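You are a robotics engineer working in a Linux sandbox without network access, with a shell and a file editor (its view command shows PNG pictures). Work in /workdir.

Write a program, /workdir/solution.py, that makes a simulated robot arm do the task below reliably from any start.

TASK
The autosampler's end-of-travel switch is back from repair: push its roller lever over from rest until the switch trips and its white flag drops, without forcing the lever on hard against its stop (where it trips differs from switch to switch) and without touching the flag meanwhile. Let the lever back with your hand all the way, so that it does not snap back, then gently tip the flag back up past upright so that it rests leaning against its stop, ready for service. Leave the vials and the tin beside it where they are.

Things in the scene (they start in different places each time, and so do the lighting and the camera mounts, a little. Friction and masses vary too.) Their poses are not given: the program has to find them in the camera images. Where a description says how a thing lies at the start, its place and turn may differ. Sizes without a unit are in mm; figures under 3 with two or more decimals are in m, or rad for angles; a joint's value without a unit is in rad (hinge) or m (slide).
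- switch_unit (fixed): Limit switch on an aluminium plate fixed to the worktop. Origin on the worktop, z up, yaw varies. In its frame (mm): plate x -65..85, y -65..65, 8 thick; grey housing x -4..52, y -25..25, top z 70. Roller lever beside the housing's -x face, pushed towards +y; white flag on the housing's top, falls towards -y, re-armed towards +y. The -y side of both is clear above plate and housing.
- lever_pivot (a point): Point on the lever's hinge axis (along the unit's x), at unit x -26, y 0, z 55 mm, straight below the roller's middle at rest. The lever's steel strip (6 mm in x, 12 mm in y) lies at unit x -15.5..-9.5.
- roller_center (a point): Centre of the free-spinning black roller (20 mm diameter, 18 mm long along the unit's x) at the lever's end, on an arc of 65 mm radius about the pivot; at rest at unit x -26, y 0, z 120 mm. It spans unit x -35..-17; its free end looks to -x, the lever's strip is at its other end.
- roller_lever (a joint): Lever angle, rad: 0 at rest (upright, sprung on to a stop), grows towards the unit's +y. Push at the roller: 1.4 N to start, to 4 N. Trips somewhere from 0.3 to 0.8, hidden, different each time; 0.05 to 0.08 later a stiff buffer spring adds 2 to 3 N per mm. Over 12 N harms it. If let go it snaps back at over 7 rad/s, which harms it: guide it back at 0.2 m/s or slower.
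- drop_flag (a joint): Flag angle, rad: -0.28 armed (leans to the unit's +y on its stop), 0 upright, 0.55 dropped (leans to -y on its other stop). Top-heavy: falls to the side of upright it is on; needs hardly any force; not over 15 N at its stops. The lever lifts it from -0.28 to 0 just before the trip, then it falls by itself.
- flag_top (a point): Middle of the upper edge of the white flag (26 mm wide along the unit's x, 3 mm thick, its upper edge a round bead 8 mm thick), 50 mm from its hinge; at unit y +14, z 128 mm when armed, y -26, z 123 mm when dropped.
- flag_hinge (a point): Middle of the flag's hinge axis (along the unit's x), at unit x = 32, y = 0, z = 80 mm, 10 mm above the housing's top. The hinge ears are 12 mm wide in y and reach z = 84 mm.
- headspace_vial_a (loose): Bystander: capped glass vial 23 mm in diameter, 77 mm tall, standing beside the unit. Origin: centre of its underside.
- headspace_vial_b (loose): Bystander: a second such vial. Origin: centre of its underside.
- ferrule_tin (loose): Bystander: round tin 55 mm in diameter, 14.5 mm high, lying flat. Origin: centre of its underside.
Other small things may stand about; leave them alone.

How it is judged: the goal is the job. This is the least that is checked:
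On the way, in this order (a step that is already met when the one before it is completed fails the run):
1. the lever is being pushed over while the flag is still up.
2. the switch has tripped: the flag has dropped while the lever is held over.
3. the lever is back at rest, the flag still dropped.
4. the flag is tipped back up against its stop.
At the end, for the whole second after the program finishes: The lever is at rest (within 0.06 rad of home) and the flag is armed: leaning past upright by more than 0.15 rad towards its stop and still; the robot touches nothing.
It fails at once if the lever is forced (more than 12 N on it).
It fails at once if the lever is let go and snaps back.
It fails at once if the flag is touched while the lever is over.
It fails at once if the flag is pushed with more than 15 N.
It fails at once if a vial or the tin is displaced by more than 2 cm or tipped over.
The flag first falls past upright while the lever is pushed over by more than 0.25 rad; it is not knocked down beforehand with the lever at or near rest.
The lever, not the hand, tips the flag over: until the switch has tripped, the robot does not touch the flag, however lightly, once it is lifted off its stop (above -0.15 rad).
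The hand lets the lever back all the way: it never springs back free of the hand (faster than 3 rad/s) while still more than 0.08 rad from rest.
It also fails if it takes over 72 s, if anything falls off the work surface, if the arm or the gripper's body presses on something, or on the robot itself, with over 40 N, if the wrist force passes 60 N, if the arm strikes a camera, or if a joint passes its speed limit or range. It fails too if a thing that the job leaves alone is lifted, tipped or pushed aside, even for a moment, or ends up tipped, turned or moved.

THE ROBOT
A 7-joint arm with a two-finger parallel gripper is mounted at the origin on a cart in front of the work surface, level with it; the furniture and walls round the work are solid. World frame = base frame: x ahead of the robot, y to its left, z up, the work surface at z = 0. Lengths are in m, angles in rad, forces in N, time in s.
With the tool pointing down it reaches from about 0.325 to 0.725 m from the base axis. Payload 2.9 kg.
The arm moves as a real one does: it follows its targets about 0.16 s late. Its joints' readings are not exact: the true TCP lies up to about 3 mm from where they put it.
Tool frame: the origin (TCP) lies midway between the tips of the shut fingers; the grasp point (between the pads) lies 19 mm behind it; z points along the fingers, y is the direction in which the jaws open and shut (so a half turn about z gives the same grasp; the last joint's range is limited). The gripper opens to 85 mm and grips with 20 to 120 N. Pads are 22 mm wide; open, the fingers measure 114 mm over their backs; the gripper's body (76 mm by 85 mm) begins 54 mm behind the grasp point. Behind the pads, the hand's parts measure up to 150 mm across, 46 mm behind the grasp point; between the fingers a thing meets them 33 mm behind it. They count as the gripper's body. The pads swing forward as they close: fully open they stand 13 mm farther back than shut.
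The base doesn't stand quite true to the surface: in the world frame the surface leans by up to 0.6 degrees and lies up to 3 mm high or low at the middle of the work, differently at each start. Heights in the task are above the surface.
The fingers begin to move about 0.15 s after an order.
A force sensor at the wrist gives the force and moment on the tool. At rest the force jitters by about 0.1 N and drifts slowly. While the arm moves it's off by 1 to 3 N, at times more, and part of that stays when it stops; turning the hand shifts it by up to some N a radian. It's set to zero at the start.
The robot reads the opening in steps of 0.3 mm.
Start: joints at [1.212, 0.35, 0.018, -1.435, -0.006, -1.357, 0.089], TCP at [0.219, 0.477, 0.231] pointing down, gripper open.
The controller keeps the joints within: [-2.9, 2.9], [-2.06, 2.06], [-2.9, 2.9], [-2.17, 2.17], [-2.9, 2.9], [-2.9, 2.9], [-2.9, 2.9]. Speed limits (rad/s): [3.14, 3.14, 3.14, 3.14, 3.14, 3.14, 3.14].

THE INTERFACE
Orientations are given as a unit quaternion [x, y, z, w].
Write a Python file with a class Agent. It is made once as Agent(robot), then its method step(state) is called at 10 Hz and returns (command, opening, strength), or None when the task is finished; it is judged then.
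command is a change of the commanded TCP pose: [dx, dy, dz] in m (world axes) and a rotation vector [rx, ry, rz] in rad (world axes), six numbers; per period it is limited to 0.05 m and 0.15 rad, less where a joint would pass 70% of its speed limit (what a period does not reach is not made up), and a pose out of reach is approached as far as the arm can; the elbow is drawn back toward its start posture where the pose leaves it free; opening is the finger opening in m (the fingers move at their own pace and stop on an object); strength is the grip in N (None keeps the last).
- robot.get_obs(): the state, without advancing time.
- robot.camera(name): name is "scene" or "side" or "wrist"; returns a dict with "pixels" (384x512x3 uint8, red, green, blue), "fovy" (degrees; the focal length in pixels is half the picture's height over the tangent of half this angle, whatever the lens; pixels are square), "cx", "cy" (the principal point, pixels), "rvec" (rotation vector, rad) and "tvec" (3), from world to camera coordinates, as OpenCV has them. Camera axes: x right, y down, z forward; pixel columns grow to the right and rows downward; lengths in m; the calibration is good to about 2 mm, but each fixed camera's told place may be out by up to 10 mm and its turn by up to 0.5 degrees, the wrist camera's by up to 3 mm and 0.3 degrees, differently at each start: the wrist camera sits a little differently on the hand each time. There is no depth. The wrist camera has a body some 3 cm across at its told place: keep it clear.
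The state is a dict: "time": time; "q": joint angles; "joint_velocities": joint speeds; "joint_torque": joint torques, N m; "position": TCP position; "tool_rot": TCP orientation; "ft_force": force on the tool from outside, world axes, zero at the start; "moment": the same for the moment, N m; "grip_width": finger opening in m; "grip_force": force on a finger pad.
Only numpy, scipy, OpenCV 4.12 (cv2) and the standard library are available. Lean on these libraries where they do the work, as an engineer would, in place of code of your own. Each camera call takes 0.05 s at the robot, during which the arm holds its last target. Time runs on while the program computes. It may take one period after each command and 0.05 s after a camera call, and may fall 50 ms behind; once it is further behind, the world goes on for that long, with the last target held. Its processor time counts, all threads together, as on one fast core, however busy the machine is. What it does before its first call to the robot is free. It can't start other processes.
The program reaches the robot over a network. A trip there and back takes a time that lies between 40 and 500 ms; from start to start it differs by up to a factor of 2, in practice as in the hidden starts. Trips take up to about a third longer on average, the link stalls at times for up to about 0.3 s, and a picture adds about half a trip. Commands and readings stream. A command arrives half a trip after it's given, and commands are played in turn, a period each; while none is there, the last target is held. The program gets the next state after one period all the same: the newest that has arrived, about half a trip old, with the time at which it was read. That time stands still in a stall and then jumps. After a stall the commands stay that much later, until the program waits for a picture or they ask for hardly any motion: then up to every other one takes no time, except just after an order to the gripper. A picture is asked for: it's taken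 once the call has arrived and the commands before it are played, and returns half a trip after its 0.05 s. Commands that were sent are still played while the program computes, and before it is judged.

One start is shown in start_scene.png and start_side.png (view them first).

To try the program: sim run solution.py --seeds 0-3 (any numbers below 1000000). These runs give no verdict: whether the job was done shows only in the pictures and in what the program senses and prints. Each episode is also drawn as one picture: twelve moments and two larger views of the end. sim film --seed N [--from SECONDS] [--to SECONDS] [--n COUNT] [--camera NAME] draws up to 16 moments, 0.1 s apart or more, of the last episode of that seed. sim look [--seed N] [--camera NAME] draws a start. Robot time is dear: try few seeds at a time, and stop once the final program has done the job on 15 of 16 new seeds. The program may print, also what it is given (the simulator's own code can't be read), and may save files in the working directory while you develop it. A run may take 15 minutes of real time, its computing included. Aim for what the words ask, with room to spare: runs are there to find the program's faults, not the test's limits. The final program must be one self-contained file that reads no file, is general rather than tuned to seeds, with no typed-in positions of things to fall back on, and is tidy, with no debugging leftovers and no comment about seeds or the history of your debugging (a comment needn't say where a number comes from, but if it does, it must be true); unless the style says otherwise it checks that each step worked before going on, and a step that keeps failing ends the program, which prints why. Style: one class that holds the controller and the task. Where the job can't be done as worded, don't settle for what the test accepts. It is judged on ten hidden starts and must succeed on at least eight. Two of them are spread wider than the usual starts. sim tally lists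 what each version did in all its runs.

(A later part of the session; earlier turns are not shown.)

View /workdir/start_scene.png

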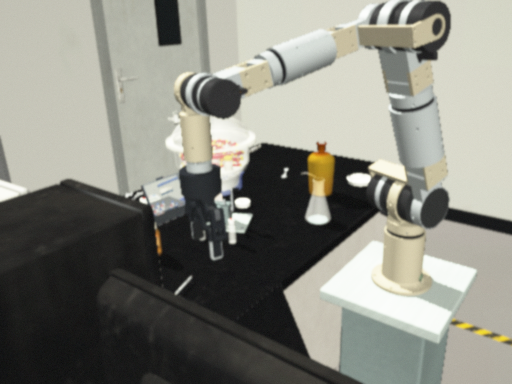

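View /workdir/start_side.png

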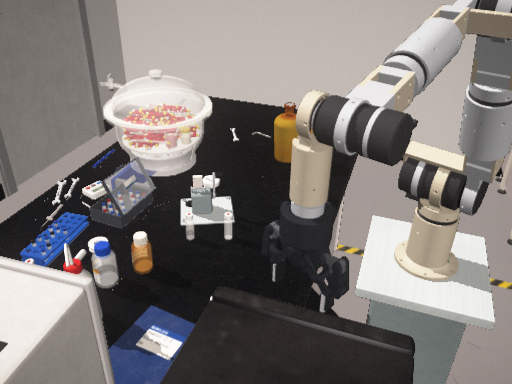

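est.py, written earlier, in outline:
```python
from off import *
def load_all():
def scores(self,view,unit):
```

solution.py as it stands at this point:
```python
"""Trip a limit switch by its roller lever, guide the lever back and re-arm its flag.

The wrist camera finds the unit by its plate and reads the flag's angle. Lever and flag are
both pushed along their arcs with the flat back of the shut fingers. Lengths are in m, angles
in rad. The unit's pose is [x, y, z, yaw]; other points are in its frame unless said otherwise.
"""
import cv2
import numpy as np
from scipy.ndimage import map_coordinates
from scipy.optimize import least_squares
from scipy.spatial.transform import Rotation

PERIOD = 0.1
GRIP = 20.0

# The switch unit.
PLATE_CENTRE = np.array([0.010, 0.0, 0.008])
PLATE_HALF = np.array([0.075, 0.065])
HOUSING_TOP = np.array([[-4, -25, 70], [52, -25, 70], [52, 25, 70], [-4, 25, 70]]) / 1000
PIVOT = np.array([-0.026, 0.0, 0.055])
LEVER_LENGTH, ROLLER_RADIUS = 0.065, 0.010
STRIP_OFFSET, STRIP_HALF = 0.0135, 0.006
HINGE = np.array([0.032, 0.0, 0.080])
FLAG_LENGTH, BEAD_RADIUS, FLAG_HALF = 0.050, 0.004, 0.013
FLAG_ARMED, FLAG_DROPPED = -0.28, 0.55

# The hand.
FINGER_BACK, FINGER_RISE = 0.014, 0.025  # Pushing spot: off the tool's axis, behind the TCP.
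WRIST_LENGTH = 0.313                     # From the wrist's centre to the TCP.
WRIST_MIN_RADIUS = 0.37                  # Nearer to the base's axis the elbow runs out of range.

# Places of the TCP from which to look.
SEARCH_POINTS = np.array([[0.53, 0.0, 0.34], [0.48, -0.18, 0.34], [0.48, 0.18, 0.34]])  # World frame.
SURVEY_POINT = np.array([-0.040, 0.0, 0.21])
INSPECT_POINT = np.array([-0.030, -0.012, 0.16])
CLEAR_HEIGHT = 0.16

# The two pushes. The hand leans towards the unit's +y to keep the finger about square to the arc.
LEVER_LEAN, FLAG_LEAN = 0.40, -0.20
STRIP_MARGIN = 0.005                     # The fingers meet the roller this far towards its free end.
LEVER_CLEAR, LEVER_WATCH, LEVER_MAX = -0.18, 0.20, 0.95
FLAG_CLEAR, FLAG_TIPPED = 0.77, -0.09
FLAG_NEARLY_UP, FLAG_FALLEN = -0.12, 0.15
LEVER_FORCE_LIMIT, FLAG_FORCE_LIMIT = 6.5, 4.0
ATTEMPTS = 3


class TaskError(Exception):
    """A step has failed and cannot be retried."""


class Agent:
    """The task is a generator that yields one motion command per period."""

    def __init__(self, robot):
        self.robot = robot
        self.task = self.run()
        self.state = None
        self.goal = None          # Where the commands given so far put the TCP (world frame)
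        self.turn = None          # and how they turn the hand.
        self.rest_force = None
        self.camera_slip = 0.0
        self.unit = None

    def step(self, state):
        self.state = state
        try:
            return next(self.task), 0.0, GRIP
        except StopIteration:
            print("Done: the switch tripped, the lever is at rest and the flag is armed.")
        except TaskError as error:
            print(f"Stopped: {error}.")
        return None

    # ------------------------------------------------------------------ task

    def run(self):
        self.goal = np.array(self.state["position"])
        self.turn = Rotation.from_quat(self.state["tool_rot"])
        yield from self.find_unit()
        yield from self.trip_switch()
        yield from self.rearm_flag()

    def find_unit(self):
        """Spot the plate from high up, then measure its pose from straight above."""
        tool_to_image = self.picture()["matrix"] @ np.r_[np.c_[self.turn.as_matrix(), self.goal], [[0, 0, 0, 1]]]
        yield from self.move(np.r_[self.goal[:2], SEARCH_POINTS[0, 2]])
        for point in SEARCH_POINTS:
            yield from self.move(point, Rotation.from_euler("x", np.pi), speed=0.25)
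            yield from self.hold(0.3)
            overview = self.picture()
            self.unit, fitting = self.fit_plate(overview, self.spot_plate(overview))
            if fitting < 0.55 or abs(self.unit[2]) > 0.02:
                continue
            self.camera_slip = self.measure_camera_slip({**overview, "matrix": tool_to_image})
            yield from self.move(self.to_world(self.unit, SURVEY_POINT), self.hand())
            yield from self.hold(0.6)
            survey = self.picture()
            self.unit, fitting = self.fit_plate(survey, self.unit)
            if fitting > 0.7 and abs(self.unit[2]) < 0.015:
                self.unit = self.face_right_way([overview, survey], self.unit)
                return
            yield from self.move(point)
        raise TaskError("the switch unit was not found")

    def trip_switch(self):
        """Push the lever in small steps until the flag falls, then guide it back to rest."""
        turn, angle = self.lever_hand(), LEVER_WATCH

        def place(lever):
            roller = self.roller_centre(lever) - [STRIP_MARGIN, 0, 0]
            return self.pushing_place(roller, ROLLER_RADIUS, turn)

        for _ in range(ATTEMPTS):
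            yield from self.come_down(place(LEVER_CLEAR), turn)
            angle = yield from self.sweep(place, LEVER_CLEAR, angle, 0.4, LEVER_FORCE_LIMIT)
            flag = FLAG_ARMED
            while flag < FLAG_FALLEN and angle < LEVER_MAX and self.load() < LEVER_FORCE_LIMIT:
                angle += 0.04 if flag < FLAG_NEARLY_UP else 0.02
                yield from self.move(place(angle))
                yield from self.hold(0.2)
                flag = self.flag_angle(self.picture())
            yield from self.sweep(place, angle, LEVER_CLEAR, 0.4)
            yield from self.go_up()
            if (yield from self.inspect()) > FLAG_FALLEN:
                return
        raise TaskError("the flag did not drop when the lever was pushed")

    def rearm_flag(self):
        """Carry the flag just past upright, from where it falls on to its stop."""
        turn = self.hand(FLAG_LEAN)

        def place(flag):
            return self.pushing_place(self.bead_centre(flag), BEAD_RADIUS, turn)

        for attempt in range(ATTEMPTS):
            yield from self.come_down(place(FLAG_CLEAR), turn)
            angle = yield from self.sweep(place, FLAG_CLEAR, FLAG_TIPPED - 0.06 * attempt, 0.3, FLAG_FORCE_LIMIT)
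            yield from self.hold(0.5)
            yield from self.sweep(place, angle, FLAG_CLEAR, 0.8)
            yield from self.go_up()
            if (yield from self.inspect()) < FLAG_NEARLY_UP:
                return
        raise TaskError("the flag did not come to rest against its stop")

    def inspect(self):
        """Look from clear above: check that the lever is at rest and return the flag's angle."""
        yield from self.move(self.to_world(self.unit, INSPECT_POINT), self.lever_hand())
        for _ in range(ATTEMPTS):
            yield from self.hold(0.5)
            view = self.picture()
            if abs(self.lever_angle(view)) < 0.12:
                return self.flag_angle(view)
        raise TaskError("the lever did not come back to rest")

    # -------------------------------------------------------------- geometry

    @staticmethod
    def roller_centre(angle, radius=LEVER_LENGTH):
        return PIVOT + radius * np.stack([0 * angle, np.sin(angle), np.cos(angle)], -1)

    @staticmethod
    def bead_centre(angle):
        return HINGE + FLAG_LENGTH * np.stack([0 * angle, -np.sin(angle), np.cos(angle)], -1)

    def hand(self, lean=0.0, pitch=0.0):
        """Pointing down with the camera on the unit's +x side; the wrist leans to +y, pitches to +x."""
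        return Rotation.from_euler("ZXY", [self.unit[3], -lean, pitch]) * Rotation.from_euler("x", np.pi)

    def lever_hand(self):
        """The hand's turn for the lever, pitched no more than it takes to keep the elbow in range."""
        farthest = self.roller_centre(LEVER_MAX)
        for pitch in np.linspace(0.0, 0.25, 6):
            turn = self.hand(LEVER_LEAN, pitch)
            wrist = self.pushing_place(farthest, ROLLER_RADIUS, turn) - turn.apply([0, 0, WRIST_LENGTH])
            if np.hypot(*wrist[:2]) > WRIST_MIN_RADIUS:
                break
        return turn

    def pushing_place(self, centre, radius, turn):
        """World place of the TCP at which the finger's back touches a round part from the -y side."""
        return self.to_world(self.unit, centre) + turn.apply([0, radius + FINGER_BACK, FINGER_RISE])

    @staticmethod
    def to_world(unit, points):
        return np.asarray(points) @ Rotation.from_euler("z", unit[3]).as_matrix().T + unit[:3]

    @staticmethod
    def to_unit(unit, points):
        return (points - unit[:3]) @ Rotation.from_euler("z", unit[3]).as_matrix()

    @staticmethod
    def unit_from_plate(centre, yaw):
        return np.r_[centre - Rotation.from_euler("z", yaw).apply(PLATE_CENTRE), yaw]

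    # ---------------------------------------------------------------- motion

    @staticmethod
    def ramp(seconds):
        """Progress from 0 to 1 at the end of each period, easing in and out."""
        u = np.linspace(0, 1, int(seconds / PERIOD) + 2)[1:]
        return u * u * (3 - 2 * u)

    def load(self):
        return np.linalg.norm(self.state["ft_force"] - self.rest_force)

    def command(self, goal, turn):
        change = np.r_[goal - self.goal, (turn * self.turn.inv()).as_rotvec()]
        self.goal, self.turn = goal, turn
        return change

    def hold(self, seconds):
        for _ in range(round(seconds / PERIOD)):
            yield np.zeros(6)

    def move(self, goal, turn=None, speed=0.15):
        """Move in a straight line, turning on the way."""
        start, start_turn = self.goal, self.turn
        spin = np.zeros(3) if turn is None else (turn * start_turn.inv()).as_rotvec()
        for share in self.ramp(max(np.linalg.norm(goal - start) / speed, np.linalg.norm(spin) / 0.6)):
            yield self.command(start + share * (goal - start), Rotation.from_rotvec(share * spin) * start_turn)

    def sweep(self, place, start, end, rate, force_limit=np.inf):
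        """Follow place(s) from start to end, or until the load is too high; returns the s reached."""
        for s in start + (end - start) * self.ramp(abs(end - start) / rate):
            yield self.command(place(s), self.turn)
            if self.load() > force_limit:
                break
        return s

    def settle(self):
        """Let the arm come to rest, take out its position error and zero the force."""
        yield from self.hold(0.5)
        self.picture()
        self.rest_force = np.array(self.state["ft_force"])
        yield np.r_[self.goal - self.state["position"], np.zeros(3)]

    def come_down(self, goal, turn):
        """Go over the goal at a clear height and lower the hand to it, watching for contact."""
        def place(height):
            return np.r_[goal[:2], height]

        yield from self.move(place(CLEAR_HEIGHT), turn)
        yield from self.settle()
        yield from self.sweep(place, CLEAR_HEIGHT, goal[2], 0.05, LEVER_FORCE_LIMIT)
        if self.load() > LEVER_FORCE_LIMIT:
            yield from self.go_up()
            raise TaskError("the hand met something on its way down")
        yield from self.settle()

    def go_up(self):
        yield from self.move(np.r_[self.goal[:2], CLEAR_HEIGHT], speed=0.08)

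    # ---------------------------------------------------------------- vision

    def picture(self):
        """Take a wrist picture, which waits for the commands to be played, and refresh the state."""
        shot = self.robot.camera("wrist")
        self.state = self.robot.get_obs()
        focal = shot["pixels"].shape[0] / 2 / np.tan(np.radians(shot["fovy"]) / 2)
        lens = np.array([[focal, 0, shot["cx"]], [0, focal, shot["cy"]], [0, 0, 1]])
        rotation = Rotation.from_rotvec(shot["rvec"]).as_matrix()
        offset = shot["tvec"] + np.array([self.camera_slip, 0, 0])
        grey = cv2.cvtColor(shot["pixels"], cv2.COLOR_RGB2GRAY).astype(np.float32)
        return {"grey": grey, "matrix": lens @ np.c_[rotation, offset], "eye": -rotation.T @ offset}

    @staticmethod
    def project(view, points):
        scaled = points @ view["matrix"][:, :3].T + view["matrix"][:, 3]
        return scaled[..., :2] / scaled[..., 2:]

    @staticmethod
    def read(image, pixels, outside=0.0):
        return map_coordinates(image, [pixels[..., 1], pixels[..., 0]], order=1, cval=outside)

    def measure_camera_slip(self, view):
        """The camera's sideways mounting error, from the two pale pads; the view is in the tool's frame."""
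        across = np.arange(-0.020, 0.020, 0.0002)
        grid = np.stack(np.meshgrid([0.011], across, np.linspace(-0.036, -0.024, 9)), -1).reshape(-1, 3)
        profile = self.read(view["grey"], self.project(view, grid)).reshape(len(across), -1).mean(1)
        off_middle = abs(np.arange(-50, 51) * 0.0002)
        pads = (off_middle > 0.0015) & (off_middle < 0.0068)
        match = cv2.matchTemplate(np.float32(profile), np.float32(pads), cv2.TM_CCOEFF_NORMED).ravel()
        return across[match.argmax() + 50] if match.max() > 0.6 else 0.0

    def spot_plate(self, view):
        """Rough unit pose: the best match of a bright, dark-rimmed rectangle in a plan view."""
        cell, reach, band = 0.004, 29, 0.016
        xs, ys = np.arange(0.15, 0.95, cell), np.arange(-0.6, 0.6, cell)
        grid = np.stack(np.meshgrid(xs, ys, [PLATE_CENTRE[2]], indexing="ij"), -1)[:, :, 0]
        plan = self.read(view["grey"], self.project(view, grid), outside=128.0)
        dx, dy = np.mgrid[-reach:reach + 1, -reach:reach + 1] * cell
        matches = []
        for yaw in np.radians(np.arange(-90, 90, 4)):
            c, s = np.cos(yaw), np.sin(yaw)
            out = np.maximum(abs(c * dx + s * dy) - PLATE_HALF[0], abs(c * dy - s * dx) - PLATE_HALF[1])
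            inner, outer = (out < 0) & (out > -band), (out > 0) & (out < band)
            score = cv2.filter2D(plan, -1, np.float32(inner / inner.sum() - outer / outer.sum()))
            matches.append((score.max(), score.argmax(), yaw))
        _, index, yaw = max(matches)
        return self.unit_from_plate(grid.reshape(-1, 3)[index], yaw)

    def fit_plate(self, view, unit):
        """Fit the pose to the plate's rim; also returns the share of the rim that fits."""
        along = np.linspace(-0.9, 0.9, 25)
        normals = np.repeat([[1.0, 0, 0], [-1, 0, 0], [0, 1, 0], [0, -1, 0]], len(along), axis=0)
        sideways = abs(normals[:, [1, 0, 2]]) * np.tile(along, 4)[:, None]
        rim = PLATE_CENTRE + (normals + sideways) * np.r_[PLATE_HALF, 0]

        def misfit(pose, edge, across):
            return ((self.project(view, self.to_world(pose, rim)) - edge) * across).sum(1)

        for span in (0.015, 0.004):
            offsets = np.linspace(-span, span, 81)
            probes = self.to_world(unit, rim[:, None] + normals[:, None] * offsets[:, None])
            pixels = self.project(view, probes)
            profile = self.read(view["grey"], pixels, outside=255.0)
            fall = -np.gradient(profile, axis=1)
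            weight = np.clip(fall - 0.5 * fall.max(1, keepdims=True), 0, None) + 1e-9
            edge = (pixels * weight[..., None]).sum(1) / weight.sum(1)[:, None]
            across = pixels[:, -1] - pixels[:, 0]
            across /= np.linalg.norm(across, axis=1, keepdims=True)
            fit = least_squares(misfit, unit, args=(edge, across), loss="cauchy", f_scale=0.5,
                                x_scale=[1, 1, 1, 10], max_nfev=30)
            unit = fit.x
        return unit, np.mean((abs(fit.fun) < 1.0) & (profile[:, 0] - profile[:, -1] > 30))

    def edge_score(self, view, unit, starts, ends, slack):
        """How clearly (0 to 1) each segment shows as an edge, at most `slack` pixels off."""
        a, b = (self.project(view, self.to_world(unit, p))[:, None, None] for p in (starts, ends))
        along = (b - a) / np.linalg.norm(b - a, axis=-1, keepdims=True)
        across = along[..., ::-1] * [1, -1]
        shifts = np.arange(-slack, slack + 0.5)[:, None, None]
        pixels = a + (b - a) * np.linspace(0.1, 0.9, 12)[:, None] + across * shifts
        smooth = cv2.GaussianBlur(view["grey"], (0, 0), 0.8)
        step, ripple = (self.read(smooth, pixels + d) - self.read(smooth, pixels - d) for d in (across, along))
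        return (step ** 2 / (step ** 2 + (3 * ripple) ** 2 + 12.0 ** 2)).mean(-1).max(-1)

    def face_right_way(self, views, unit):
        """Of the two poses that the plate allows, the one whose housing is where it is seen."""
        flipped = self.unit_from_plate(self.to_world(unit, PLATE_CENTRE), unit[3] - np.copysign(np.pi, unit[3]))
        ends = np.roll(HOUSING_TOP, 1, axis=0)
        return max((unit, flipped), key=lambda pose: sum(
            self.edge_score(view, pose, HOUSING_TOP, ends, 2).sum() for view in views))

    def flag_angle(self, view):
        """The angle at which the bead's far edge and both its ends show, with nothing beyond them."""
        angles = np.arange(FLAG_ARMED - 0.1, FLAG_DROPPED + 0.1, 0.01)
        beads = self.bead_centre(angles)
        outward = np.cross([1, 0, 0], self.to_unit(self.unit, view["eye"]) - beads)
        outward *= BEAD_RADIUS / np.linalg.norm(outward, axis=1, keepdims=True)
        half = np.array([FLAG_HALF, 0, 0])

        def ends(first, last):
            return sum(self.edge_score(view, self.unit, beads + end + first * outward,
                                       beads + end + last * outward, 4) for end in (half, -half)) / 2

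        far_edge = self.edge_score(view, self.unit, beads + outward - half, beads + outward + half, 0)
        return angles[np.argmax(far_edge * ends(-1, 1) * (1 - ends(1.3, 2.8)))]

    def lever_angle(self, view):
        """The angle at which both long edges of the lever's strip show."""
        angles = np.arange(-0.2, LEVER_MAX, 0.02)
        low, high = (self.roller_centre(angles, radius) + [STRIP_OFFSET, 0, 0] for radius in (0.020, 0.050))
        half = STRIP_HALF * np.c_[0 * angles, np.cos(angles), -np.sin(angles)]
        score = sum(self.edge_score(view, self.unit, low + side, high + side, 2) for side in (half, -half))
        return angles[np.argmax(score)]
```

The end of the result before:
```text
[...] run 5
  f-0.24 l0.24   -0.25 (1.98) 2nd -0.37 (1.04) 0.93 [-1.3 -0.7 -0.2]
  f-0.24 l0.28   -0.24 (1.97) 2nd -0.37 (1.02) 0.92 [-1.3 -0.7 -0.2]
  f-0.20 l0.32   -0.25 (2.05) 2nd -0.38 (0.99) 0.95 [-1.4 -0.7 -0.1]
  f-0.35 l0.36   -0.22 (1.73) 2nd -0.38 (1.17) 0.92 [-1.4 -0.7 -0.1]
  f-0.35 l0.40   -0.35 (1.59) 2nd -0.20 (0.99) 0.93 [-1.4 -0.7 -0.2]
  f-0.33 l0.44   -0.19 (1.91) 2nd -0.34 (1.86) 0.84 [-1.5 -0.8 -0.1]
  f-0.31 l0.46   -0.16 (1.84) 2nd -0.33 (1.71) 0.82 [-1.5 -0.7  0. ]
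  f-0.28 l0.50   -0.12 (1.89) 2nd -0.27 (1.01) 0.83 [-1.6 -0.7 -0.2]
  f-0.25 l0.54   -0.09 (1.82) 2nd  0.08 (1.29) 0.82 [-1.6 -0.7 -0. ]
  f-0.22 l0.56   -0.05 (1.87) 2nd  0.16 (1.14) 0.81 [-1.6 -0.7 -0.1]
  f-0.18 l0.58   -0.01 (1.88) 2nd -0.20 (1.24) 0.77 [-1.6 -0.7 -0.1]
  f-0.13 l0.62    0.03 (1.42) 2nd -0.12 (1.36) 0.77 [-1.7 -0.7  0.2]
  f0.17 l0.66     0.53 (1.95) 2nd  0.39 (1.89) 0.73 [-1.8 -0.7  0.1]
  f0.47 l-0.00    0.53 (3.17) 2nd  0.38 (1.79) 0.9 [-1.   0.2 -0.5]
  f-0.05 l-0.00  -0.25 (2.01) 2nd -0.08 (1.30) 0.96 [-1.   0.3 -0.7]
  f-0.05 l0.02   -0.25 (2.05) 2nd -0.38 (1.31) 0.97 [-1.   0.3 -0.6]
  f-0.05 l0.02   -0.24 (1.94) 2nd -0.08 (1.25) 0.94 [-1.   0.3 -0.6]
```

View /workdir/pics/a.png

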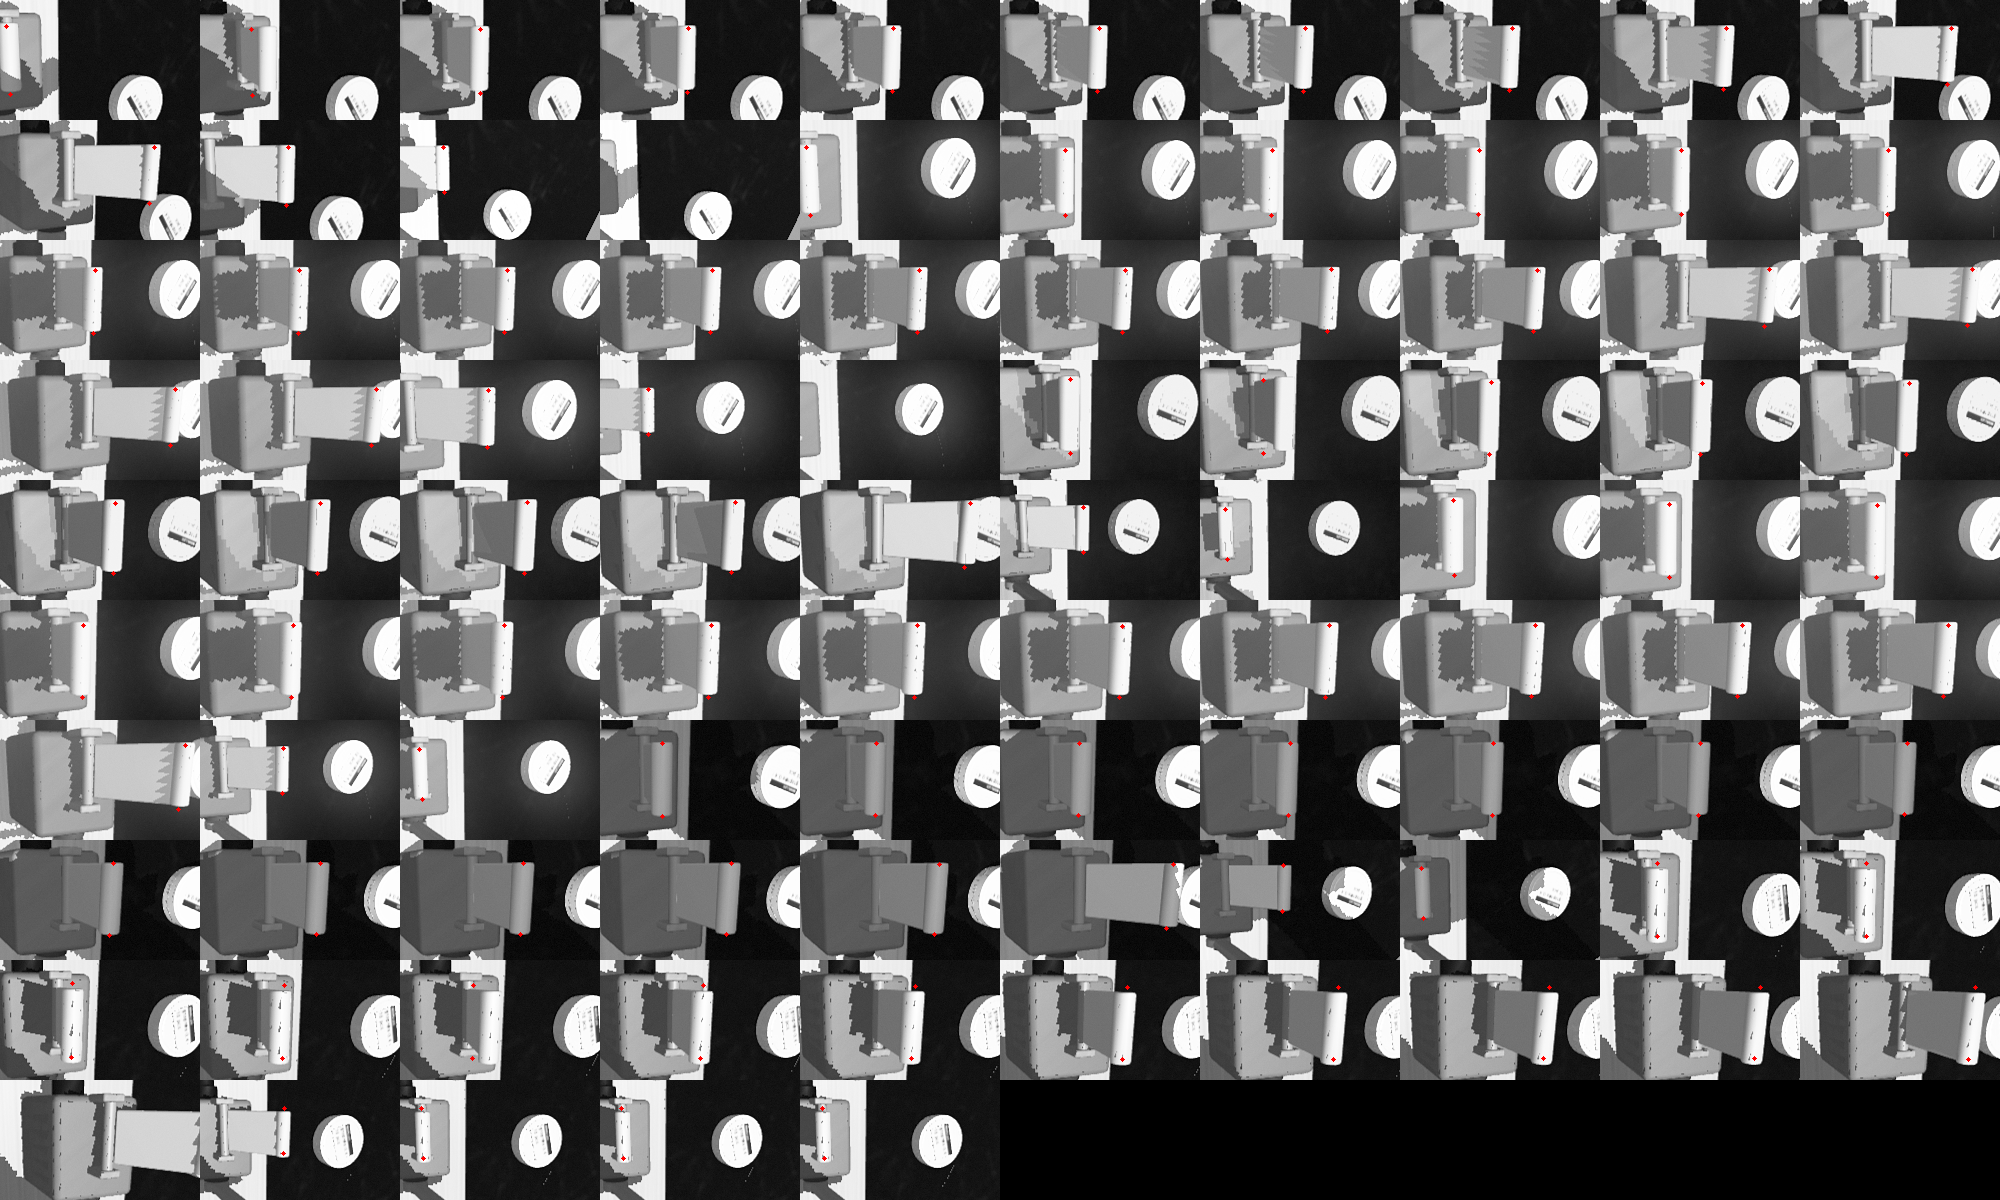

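```bash
cd /workdir; python3 - <<'E'
s=open('solution.py').read()
a=s.index('    def flag_angle'); b=s.index('    def lever_angle')
s=s[:a]+'''    def flag_angle(self, view):
        """The angle at which the bead's outline shows best, its edges stopping at its corners."""
        unit, fitting = self.fit_plate(view, self.unit)
        if fitting < 0.5:
            unit = self.unit
        angles, slides = (grid.ravel() for grid in np.meshgrid(
            np.arange(FLAG_ARMED - 0.06, FLAG_DROPPED + 0.06, 0.015), np.linspace(-0.002, 0.002, 5)))
        beads = self.bead_centre(angles) + np.outer(slides, [1, 0, 0])
        outward = np.cross([1, 0, 0], self.to_unit(unit, view["eye"]) - beads)
        outward *= BEAD_RADIUS / np.linalg.norm(outward, axis=1, keepdims=True)

        def edge(*corners):
            """Corners are in half lengths along the bead and in radii across it."""
            return self.edge_score(view, unit, *(beads + [u * FLAG_HALF, 0, 0] + v * outward for u, v in corners), 1)

        score = 0.0
        for side in (-1, 1):
            score += edge((-1, side), (1, side)) + edge((side, -1), (side, 1))
            score -= (edge((side, 1.3), (side, 2.8)) + edge((1.2 * side, 1), (1.7 * side, 1))) / 2
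        return angles[np.argmax(score)]

'''+s[b:]
s=s.replace('''        smooth = cv2.GaussianBlur(view["grey"], (0, 0), 0.8)
        step, ripple = (self.read(smooth, pixels + d) - self.read(smooth, pixels - d) for d in (across, along))
''','''        step, ripple = (self.read(view["smooth"], pixels + d) - self.read(view["smooth"], pixels - d)
                        for d in (across, along))
''')
s=s.replace('''        return {"grey": grey, "matrix": lens @ np.c_[rotation, offset], "eye": -rotation.T @ offset}''','''        return {"grey": grey, "smooth": cv2.GaussianBlur(grey, (0, 0), 0.8),
                "matrix": lens @ np.c_[rotation, offset], "eye": -rotation.T @ offset}''')
s=s.replace('''        return map_coordinates(image, [pixels[..., 1], pixels[..., 0]], order=1, cval=outside)''','''        table = np.float32(pixels).reshape(len(pixels), -1, 2)
        return cv2.remap(image, table, None, cv2.INTER_LINEAR, borderValue=outside).reshape(pixels.shape[:-1])''').replace("from scipy.ndimage import map_coordinates\n","")
s=s.replace("0.014, 0.025 ","0.014, 0.022 ")
s=s.replace('''            roller = self.roller_centre(lever) - [STRIP_MARGIN, 0, 0]
            return self.pushing_place(roller, ROLLER_RADIUS, turn)''','''            """Below zero the finger backs straight off the roller."""
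            roller = self.roller_centre(max(lever, 0.0)) - [STRIP_MARGIN, 0, 0]
            return self.pushing_place(roller, ROLLER_RADIUS + LEVER_LENGTH * max(-lever, 0.0), turn)''')
s=s.replace('''        return np.linalg.norm(self.state["ft_force"] - self.rest_force)''','''        """The force on the hand in the plane of the arcs; friction along the hinges is left out."""
        force = Rotation.from_euler("z", -self.unit[3]).apply(self.state["ft_force"] - self.rest_force)
        return np.hypot(force[1], force[2])''')
open('solution.py','w').write(s)
E
cat > est2.py <<'E'
from est import *
for run in load_all():
    t=time.process_time(); o=[]
    for tag,v,u in run: A.unit=u; o.append(A.flag_angle(v))
    print(np.round(o,2),(time.process_time()-t)/len(run))
E
python3 est2.py; cat solution.py dbg_tail.py > dbg.py; sim run dbg.py --seeds 3-8
```

```text
[-0.23 -0.26 -0.1  -0.05 -0.05 -0.02  0.01  0.02  0.14  0.52  0.5   0.52  0.53 -0.22] 0.022913006857142846
[-0.23 -0.2  -0.19 -0.17 -0.16 -0.14 -0.13 -0.11 -0.08 -0.07 -0.04 -0.02  0.01  0.02  0.41  0.41  0.46  0.44  0.52  0.52 -0.23] 0.025465534142857137
[-0.17 -0.3  -0.11 -0.08 -0.07 -0.04 -0.02  0.01  0.05  0.43  0.47 -0.25] 0.02826276774999999
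[-0.23 -0.2  -0.17 -0.16 -0.14 -0.11 -0.1  -0.07 -0.05 -0.04 -0.01  0.01  0.04  0.44  0.52 -0.23] 0.02466717193750001
[-0.19 -0.14 -0.16 -0.11 -0.1  -0.08 -0.05 -0.04 -0.02 -0.01  0.02  0.05  0.44  0.5  -0.23] 0.02119246126666668
[-0.25 -0.25 -0.22 -0.22 -0.34 -0.19 -0.16 -0.13 -0.1  -0.05 -0.02  0.04  0.52  0.53 -0.25 -0.25 -0.23] 0.02262922817647058
seed 3: ran (37.79 s, 0.16 s of it while the program computed)
  peaks (forces smoothed over 0.04 s; joint_speed as a share of its limit): {'wrist_N': 5.5, 'joint_speed': 0.29}
  printed:
    fit (array([ 0.4577, -0.2517, -0.002 ,  0.2279]), np.float64(0.97)) slip 0.0000
    fit (array([ 0.4589, -0.2579, -0.0052,  0.2257]), np.float64(0.92)) slip -0.0008
    9.6 sweep 0.16->0.11 got 0.11 peak 0.9
    11.4 sweep -0.18->0.20 got 0.20 peak 2.4
    fit (array([ 0.4578, -0.2588, -0.0054,  0.2225]), np.float64(0.92)) slip -0.0008
    11.9 lever 0.24 flag -0.25 load 2.0 err [-1.2 -0.3 -0.1]
    fit (array([ 0.4578, -0.2589, -0.0054,  0.2232]), np.float64(0.94)) slip -0.0008
    12.4 lever 0.28 flag -0.25 load 2.4 err [-0.3 -0.2 -0. ]
    fit (array([ 0.4577, -0.2589, -0.0052,  0.2235]), np.float64(0.95)) slip -0.0008
    13.0 lever 0.32 flag -0.22 load 2.3 err [-0.1 -0.1  0. ]
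    fit (array([ 0.4577, -0.2589, -0.0052,  0.2229]), np.float64(0.92)) slip -0.0008
    13.5 lever 0.36 flag -0.22 load 2.5 err [-0.1 -0.2  0. ]
    fit (array([ 0.4576, -0.2589, -0.0052,  0.2226]), np.float64(0.94)) slip -0.0008
    14.0 lever 0.40 flag -0.34 load 2.7 err [-0.1 -0.1  0. ]
    fit (array([ 0.4576, -0.2588, -0.0051,  0.2226]), np.float64(0.81)) slip -0.0008
    14.6 lever 0.44 flag -0.19 load 2.9 err [-0.1 -0.1  0. ]
    fit (array([ 0.4576, -0.2589, -0.0052,  0.2226]), np.float64(0.81)) slip -0.0008
    15.1 lever 0.46 flag -0.16 load 3.1 err [-0.2 -0.1 -0. ]
    fit (array([ 0.4575, -0.2588, -0.0052,  0.2228]), np.float64(0.81)) slip -0.0008
    15.6 lever 0.50 flag -0.13 load 3.1 err [-0.1 -0.1  0. ]
    fit (array([ 0.4575, -0.2588, -0.0052,  0.2228]), np.float64(0.82)) slip -0.0008
    16.1 lever 0.52 flag -0.10 load 3.6 err [-0.1 -0.1  0.2]
    fit (array([ 0.4574, -0.2589, -0.0051,  0.2229]), np.float64(0.81)) slip -0.0008
    16.6 lever 0.54 flag -0.08 load 3.5 err [-0.1 -0.2  0.4]
    fit (array([ 0.4575, -0.2589, -0.005 ,  0.2228]), np.float64(0.84)) slip -0.0008
    17.2 lever 0.56 flag -0.05 load 3.5 err [-0.1 -0.3  0.6]
    fit (array([ 0.4574, -0.2589, -0.005 ,  0.2216]), np.float64(0.83)) slip -0.0008
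    17.7 lever 0.56 flag -0.04 load 3.5 err [-0.2 -0.5  0.9]
    fit (array([ 0.4574, -0.2589, -0.005 ,  0.2229]), np.float64(0.79)) slip -0.0008
    18.2 lever 0.58 flag -0.02 load 3.8 err [-0.2 -0.5  1.1]
    fit (array([ 0.4574, -0.2589, -0.005 ,  0.2224]), np.float64(0.8)) slip -0.0008
    18.7 lever 0.60 flag -0.01 load 3.8 err [-0.2 -0.7  1.6]
    fit (array([ 0.4574, -0.2589, -0.0051,  0.2223]), np.float64(0.79)) slip -0.0008
    19.3 lever 0.62 flag 0.01 load 3.9 err [-0.2 -0.8  1.9]
    fit (array([ 0.4574, -0.2589, -0.0049,  0.2231]), np.float64(0.79)) slip -0.0008
    19.8 lever 0.62 flag 0.02 load 4.1 err [-0.2 -1.1  2.3]
    fit (array([ 0.4574, -0.2589, -0.0052,  0.2225]), np.float64(0.78)) slip -0.0008
    20.3 lever 0.62 flag 0.05 load 4.0 err [-0.2 -1.2  2.7]
    fit (array([ 0.4573, -0.2589, -0.0049,  0.222 ]), np.float64(0.76)) slip -0.0008
    20.8 lever 0.62 flag 0.43 load 4.0 err [-0.3 -1.6  3.3]
    23.2 sweep 0.74->-0.18 got -0.18 peak 5.4
    fit (array([ 0.4579, -0.2579, -0.0056,  0.2238]), np.float64(0.87)) slip -0.0008
    24.9 lever -0.00 flag 0.53 load 0.2 err [0.5 0.4 0.1]
    28.3 sweep 0.16->0.09 got 0.09 peak 0.9
    32.0 sweep 0.77->-0.09 got -0.09 peak 0.8
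    33.6 sweep -0.09->0.77 got 0.77 peak 1.0
    fit (array([ 0.4578, -0.2578, -0.0058,  0.224 ]), np.float64(0.95)) slip -0.0008
    36.4 lever 0.02 flag -0.25 load 0.2 err [ 0.2 -0.3  1.3]
    Done: the switch tripped, the lever is at rest and the flag is armed.
seed 4: ran (32.28 s, 0.18 s of it while the program computed)
  peaks (forces smoothed over 0.04 s; joint_speed as a share of its limit): {'wrist_N': 4.52, 'joint_speed': 0.21}
  printed:
    fit (array([ 0.6218, -0.001 , -0.0032, -0.0724]), np.float64(1.0)) slip 0.0000
    fit (array([ 0.6216, -0.0028, -0.0043, -0.0754]), np.float64(0.95)) slip -0.0006
    8.6 sweep 0.16->0.11 got 0.11 peak 1.0
    10.4 sweep -0.18->0.20 got 0.20 peak 1.4
    fit (array([ 0.6209, -0.0048, -0.0041, -0.0766]), np.float64(0.93)) slip -0.0006
    11.0 lever 0.24 flag -0.17 load 1.9 err [-0.3 -0.3  0.5]
    fit (array([ 0.6209, -0.0048, -0.0042, -0.0754]), np.float64(0.94)) slip -0.0006
    11.5 lever 0.28 flag -0.29 load 2.1 err [ 0.1 -0.2  0.6]
    fit (array([ 0.6208, -0.0048, -0.0042, -0.0755]), np.float64(0.84)) slip -0.0006
    12.1 lever 0.32 flag -0.10 load 2.4 err [0.  0.  0.5]
    fit (array([ 0.6208, -0.0049, -0.0041, -0.0761]), np.float64(0.84)) slip -0.0006
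    12.6 lever 0.34 flag -0.08 load 2.3 err [-0.  -0.1  0.5]
    fit (array([ 0.6208, -0.0049, -0.0041, -0.0762]), np.float64(0.84)) slip -0.0006
    13.2 lever 0.36 flag -0.07 load 2.5 err [-0.   0.1  0.5]
    fit (array([ 0.6208, -0.0048, -0.004 , -0.0762]), np.float64(0.84)) slip -0.0006
    13.7 lever 0.38 flag -0.05 load 2.5 err [-0.  -0.   0.4]
    fit (array([ 0.6208, -0.0048, -0.0042, -0.076 ]), np.float64(0.85)) slip -0.0006
    14.3 lever 0.40 flag -0.02 load 2.7 err [-0.   0.1  0.5]
    fit (array([ 0.6208, -0.0047, -0.0041, -0.0762]), np.float64(0.86)) slip -0.0006
    14.8 lever 0.42 flag -0.01 load 2.8 err [-0.  -0.1  0.4]
    fit (array([ 0.6208, -0.0047, -0.0041, -0.0759]), np.float64(0.86)) slip -0.0006
    15.4 lever 0.44 flag 0.02 load 2.9 err [-0.   0.   0.6]
    fit (array([ 0.6207, -0.0048, -0.0042, -0.0755]), np.float64(0.86)) slip -0.0006
    15.9 lever 0.46 flag 0.43 load 3.0 err [-0.  -0.1  0.6]
    17.6 sweep 0.46->-0.18 got -0.18 peak 3.9
    fit (array([ 0.6209, -0.0042, -0.0042, -0.0757]), np.float64(0.86)) slip -0.0006
    19.3 lever -0.04 flag 0.47 load 0.7 err [ 0.2 -1.7  0.8]
    22.7 sweep 0.16->0.09 got 0.09 peak 1.3
    26.5 sweep 0.77->-0.09 got -0.09 peak 0.9
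    28.1 sweep -0.09->0.77 got 0.77 peak 1.8
    fit (array([ 0.6208, -0.0042, -0.0045, -0.0766]), np.float64(0.93)) slip -0.0006
    30.9 lever -0.04 flag -0.25 load 0.6 err [ 0.4 -0.4  0.4]
    Done: the switch tripped, the lever is at rest and the flag is armed.
seed 5: ran (36.19 s, 0.15 s of it while the program computed)
  peaks (forces smoothed over 0.04 s; joint_speed as a share of its limit): {'wrist_N': 4.53, 'joint_speed': 0.27}
  printed:
    fit (array([ 0.4837,  0.0727, -0.0002, -0.4072]), np.float64(0.98)) slip 0.0000
    fit (array([ 0.4814,  0.071 , -0.0041, -0.4118]), np.float64(0.94)) slip 0.0002
    8.6 sweep 0.16->0.11 got 0.11 peak 0.8
    10.4 sweep -0.18->0.20 got 0.20 peak 2.5
    fit (array([ 0.481 ,  0.0696, -0.0047, -0.4134]), np.float64(0.94)) slip 0.0002
    11.0 lever 0.24 flag -0.23 load 2.3 err [ 0.2 -0.5  0.3]
    fit (array([ 0.481 ,  0.0695, -0.0048, -0.412 ]), np.float64(0.91)) slip 0.0002
    11.5 lever 0.28 flag -0.23 load 2.3 err [ 0.4 -0.5  0.2]
    fit (array([ 0.4809,  0.0696, -0.0047, -0.4135]), np.float64(0.93)) slip 0.0002
    12.0 lever 0.34 flag -0.23 load 2.6 err [ 0.4 -0.2  0.3]
    fit (array([ 0.4809,  0.0696, -0.0047, -0.4134]), np.float64(0.94)) slip 0.0002
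    12.5 lever 0.38 flag -0.22 load 2.8 err [ 0.2 -0.1  0.2]
    fit (array([ 0.4809,  0.0695, -0.0047, -0.413 ]), np.float64(0.94)) slip 0.0002
    13.0 lever 0.42 flag -0.34 load 3.0 err [ 0.2 -0.1  0.2]
    fit (array([ 0.4808,  0.0695, -0.0047, -0.4127]), np.float64(0.84)) slip 0.0002
    13.6 lever 0.46 flag -0.17 load 3.1 err [0.1 0.  0.1]
    fit (array([ 0.4808,  0.0695, -0.0046, -0.4133]), np.float64(0.83)) slip 0.0002
    14.1 lever 0.52 flag -0.14 load 3.4 err [ 0.1 -0.   0.2]
    fit (array([ 0.4807,  0.0695, -0.0048, -0.414 ]), np.float64(0.83)) slip 0.0002
    14.6 lever 0.56 flag -0.11 load 3.4 err [ 0.1 -0.2  0.2]
    fit (array([ 0.4807,  0.0695, -0.0047, -0.4127]), np.float64(0.84)) slip 0.0002
    15.1 lever 0.58 flag -0.10 load 3.6 err [-0.  -0.1  0.2]
    fit (array([ 0.4807,  0.0696, -0.0045, -0.4128]), np.float64(0.84)) slip 0.0002
    15.7 lever 0.60 flag -0.08 load 3.5 err [-0.  -0.1  0.2]
    fit (array([ 0.4807,  0.0695, -0.0046, -0.4132]), np.float64(0.84)) slip 0.0002
    16.2 lever 0.62 flag -0.07 load 3.8 err [-0.  -0.2  0.2]
    fit (array([ 0.4807,  0.0695, -0.0048, -0.4131]), np.float64(0.8)) slip 0.0002
    16.7 lever 0.64 flag -0.04 load 3.7 err [-0.  -0.2  0.2]
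    fit (array([ 0.4807,  0.0695, -0.0047, -0.412 ]), np.float64(0.77)) slip 0.0002
    17.2 lever 0.66 flag -0.02 load 3.9 err [-0.1 -0.4  0.3]
    fit (array([ 0.4806,  0.0695, -0.0048, -0.4136]), np.float64(0.78)) slip 0.0002
    17.7 lever 0.68 flag 0.01 load 3.8 err [-0.1 -0.1  0.2]
    fit (array([ 0.4806,  0.0695, -0.0045, -0.4137]), np.float64(0.76)) slip 0.0002
    18.2 lever 0.70 flag 0.02 load 4.1 err [-0.1 -0.   0.2]
    fit (array([ 0.4806,  0.0695, -0.0047, -0.4129]), np.float64(0.75)) slip 0.0002
    18.8 lever 0.72 flag 0.07 load 4.1 err [-0.1  0.   0.1]
    fit (array([ 0.4806,  0.0696, -0.0046, -0.4129]), np.float64(0.75)) slip 0.0002
    19.3 lever 0.74 flag 0.46 load 4.6 err [-0.1 -0.2  0.2]
    21.6 sweep 0.70->-0.18 got -0.18 peak 4.6
    fit (array([ 0.481 ,  0.0699, -0.0048, -0.4141]), np.float64(0.86)) slip 0.0002
    23.2 lever -0.06 flag 0.52 load 0.5 err [-0.6  1.   0.4]
    26.6 sweep 0.16->0.09 got 0.09 peak 0.6
    30.4 sweep 0.77->-0.09 got -0.09 peak 0.7
    31.9 sweep -0.09->0.77 got 0.77 peak 1.3
    fit (array([ 0.4809,  0.0699, -0.005 , -0.412 ]), np.float64(0.93)) slip 0.0002
    34.8 lever -0.04 flag -0.23 load 0.3 err [ 0.8 -0.6  0.5]
    Done: the switch tripped, the lever is at rest and the flag is armed.
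seed 6: ran (30.77 s, 0.17 s of it while the program computed)
  peaks (forces smoothed over 0.04 s; joint_speed as a share of its limit): {'wrist_N': 4.23, 'joint_speed': 0.24}
  printed:
    fit (array([ 0.5431, -0.0662,  0.0034, -0.4084]), np.float64(1.0)) slip 0.0000
    fit (array([ 0.5436, -0.0679,  0.0014, -0.413 ]), np.float64(0.94)) slip 0.0002
    9.0 sweep 0.16->0.12 got 0.12 peak 0.7
    10.9 sweep -0.18->0.20 got 0.20 peak 1.6
    fit (array([ 0.5433, -0.0682,  0.0003, -0.4148]), np.float64(0.94)) slip 0.0002
    11.6 lever 0.24 flag -0.23 load 2.1 err [-0.1 -0.1  0.8]
    fit (array([ 0.5432, -0.0683,  0.0004, -0.415 ]), np.float64(0.83)) slip 0.0002
    12.2 lever 0.28 flag -0.02 load 2.4 err [-0.1  0.   0.7]
    fit (array([ 0.5432, -0.0683,  0.0003, -0.4145]), np.float64(0.84)) slip 0.0002
    13.0 lever 0.32 flag 0.01 load 2.4 err [-0.1  0.5  0.7]
    fit (array([ 0.5432, -0.0683,  0.0002, -0.4137]), np.float64(0.84)) slip 0.0002
    13.6 lever 0.34 flag 0.05 load 2.5 err [-0.1  0.2  0.7]
    fit (array([ 0.5432, -0.0683,  0.0003, -0.4142]), np.float64(0.87)) slip 0.0002
    14.3 lever 0.36 flag 0.43 load 2.4 err [0.1 0.  0.8]
    15.7 sweep 0.34->-0.18 got -0.18 peak 4.2
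    fit (array([ 0.5434, -0.0677, -0.0001, -0.414 ]), np.float64(0.86)) slip 0.0002
    17.5 lever -0.04 flag 0.50 load 0.5 err [-0.4  1.6  0.8]
    20.9 sweep 0.16->0.09 got 0.09 peak 0.8
    24.9 sweep 0.77->-0.09 got -0.09 peak 0.8
    26.5 sweep -0.09->0.77 got 0.77 peak 0.9
    fit (array([ 0.5432, -0.0676, -0.0001, -0.4141]), np.float64(0.93)) slip 0.0002
    29.4 lever -0.04 flag -0.25 load 0.5 err [ 0.6 -0.8  0.5]
    Done: the switch tripped, the lever is at rest and the flag is armed.
seed 7: ran (37.44 s, 0.16 s of it while the program computed)
  peaks (forces smoothed over 0.04 s; joint_speed as a share of its limit): {'wrist_N': 4.57, 'joint_speed': 0.23}
  printed:
    fit (array([ 0.563 ,  0.0785,  0.0024, -0.0167]), np.float64(1.0)) slip 0.0000
    fit (array([ 0.5622,  0.076 , -0.0003, -0.0171]), np.float64(0.94)) slip -0.0018
    8.9 sweep 0.16->0.11 got 0.11 peak 0.5
    10.9 sweep -0.18->0.20 got 0.20 peak 2.0
    fit (array([ 0.5621,  0.0754, -0.0007, -0.0202]), np.float64(0.94)) slip -0.0018
    11.7 lever 0.24 flag -0.23 load 2.7 err [-0.  -0.2  0.3]
    fit (array([ 0.562 ,  0.0754, -0.0006, -0.0205]), np.float64(0.94)) slip -0.0018
    12.5 lever 0.28 flag -0.22 load 2.7 err [ 0.2 -0.1  0.3]
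    fit (array([ 0.562 ,  0.0753, -0.0008, -0.0195]), np.float64(0.93)) slip -0.0018
    13.1 lever 0.32 flag -0.20 load 2.6 err [ 0.1 -0.1  0.3]
    fit (array([ 0.562 ,  0.0753, -0.0008, -0.0201]), np.float64(0.94)) slip -0.0018
    13.8 lever 0.36 flag -0.31 load 2.9 err [ 0.1 -0.2  0.3]
    fit (array([ 0.562 ,  0.0753, -0.0006, -0.0197]), np.float64(0.83)) slip -0.0018
    14.5 lever 0.40 flag -0.13 load 3.1 err [0.  0.  0.2]
    fit (array([ 0.5619,  0.0753, -0.0005, -0.0197]), np.float64(0.84)) slip -0.0018
    15.1 lever 0.44 flag -0.10 load 3.2 err [0.  0.  0.2]
    fit (array([ 0.5619,  0.0753, -0.0005, -0.0194]), np.float64(0.83)) slip -0.0018
    15.9 lever 0.46 flag -0.08 load 3.1 err [0.  0.1 0.2]
    fit (array([ 0.5619,  0.0753, -0.0007, -0.0197]), np.float64(0.83)) slip -0.0018
    16.5 lever 0.48 flag -0.07 load 3.1 err [-0.   0.   0.2]
    fit (array([ 0.5619,  0.0753, -0.0006, -0.0199]), np.float64(0.84)) slip -0.0018
    17.2 lever 0.50 flag -0.05 load 3.3 err [-0.   0.   0.2]
    fit (array([ 0.5619,  0.0753, -0.0006, -0.0201]), np.float64(0.83)) slip -0.0018
    17.9 lever 0.52 flag -0.02 load 3.2 err [-0.1  0.   0.2]
    fit (array([ 0.5619,  0.0753, -0.0007, -0.0205]), np.float64(0.86)) slip -0.0018
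    18.5 lever 0.52 flag -0.01 load 3.4 err [-0.1 -0.   0.2]
    fit (array([ 0.5619,  0.0753, -0.0007, -0.0209]), np.float64(0.84)) slip -0.0018
    19.2 lever 0.58 flag 0.02 load 3.5 err [-0.1 -0.   0.2]
    fit (array([ 0.5619,  0.0753, -0.0006, -0.0207]), np.float64(0.86)) slip -0.0018
    19.9 lever 0.60 flag 0.04 load 3.4 err [-0.1 -0.   0.3]
    fit (array([ 0.5619,  0.0753, -0.0006, -0.0196]), np.float64(0.86)) slip -0.0018
    20.6 lever 0.62 flag 0.46 load 3.7 err [-0.1  0.   0.2]
    22.5 sweep 0.60->-0.18 got -0.18 peak 4.2
    fit (array([ 0.5619,  0.0759, -0.001 , -0.0185]), np.float64(0.86)) slip -0.0018
    24.2 lever -0.04 flag 0.49 load 0.1 err [-0.1  0.9  0.5]
    27.7 sweep 0.16->0.09 got 0.09 peak 0.8
    31.6 sweep 0.77->-0.09 got -0.09 peak 0.9
    33.2 sweep -0.09->0.77 got 0.77 peak 0.7
    fit (array([ 0.5618,  0.0759, -0.0011, -0.0175]), np.float64(0.92)) slip -0.0018
    36.0 lever -0.04 flag -0.22 load 0.4 err [ 0.4 -0.4  0.5]
    Done: the switch tripped, the lever is at rest and the flag is armed.
seed 8: ran (30.57 s, 0.15 s of it while the program computed)
  peaks (forces smoothed over 0.04 s; joint_speed as a share of its limit): {'wrist_N': 5.51, 'joint_speed': 0.27}
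  printed:
    fit (array([ 0.5124,  0.0667,  0.0007, -0.1381]), np.float64(0.95)) slip 0.0000
    fit (array([ 0.5105,  0.0639, -0.0028, -0.1433]), np.float64(0.94)) slip -0.0022
    8.6 sweep 0.16->0.11 got 0.11 peak 0.6
    10.5 sweep -0.18->0.20 got 0.20 peak 1.9
    fit (array([ 0.5105,  0.0634, -0.0031, -0.1428]), np.float64(0.91)) slip -0.0022
    11.0 lever 0.22 flag -0.28 load 2.3 err [-0.1 -0.3  0.2]
    fit (array([ 0.5105,  0.0634, -0.003 , -0.1432]), np.float64(0.93)) slip -0.0022
    11.6 lever 0.28 flag -0.26 load 2.4 err [-0.1 -0.2  0.1]
    fit (array([ 0.5104,  0.0634, -0.0029, -0.143 ]), np.float64(0.83)) slip -0.0022
    12.1 lever 0.32 flag -0.04 load 2.7 err [-0.1 -0.1  0. ]
    fit (array([ 0.5104,  0.0634, -0.003 , -0.1438]), np.float64(0.84)) slip -0.0022
    12.6 lever 0.34 flag -0.02 load 2.8 err [-0.1  0.   0.1]
    fit (array([ 0.5103,  0.0635, -0.0029, -0.1442]), np.float64(0.84)) slip -0.0022
    13.2 lever 0.36 flag -0.01 load 2.4 err [-0.1  0.   0. ]
    fit (array([ 0.5103,  0.0635, -0.0028, -0.1441]), np.float64(0.85)) slip -0.0022
    13.7 lever 0.38 flag 0.04 load 2.9 err [-0.1  0.   0. ]
    fit (array([ 0.5103,  0.0634, -0.0029, -0.1431]), np.float64(0.86)) slip -0.0022
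    14.2 lever 0.40 flag 0.41 load 2.9 err [ 0.1 -0.1  0.2]
    15.7 sweep 0.40->-0.18 got -0.18 peak 3.8
    fit (array([ 0.5105,  0.0638, -0.0033, -0.1437]), np.float64(0.86)) slip -0.0022
    17.4 lever -0.02 flag 0.49 load 0.1 err [0.  0.3 0.3]
    20.9 sweep 0.16->0.09 got 0.09 peak 0.8
    24.7 sweep 0.77->-0.09 got -0.09 peak 0.6
    26.3 sweep -0.09->0.77 got 0.77 peak 1.0
    fit (array([ 0.5103,  0.0638, -0.0033, -0.1433]), np.float64(0.93)) slip -0.0022
    29.2 lever -0.02 flag -0.26 load 0.1 err [ 0.7 -0.9  0.6]
    Done: the switch tripped, the lever is at rest and the flag is armed.
seed 3 drawn, picture: /workdir/pics/film_17_3.png
seed 4 drawn, picture: /workdir/pics/film_17_4.png
seed 5 drawn, picture: /workdir/pics/film_17_5.png
seed 6 drawn, picture: /workdir/pics/film_17_6.png
seed 7 drawn, picture: /workdir/pics/film_17_7.png
seed 8 drawn, picture: /workdir/pics/film_17_8.png
6 run
```

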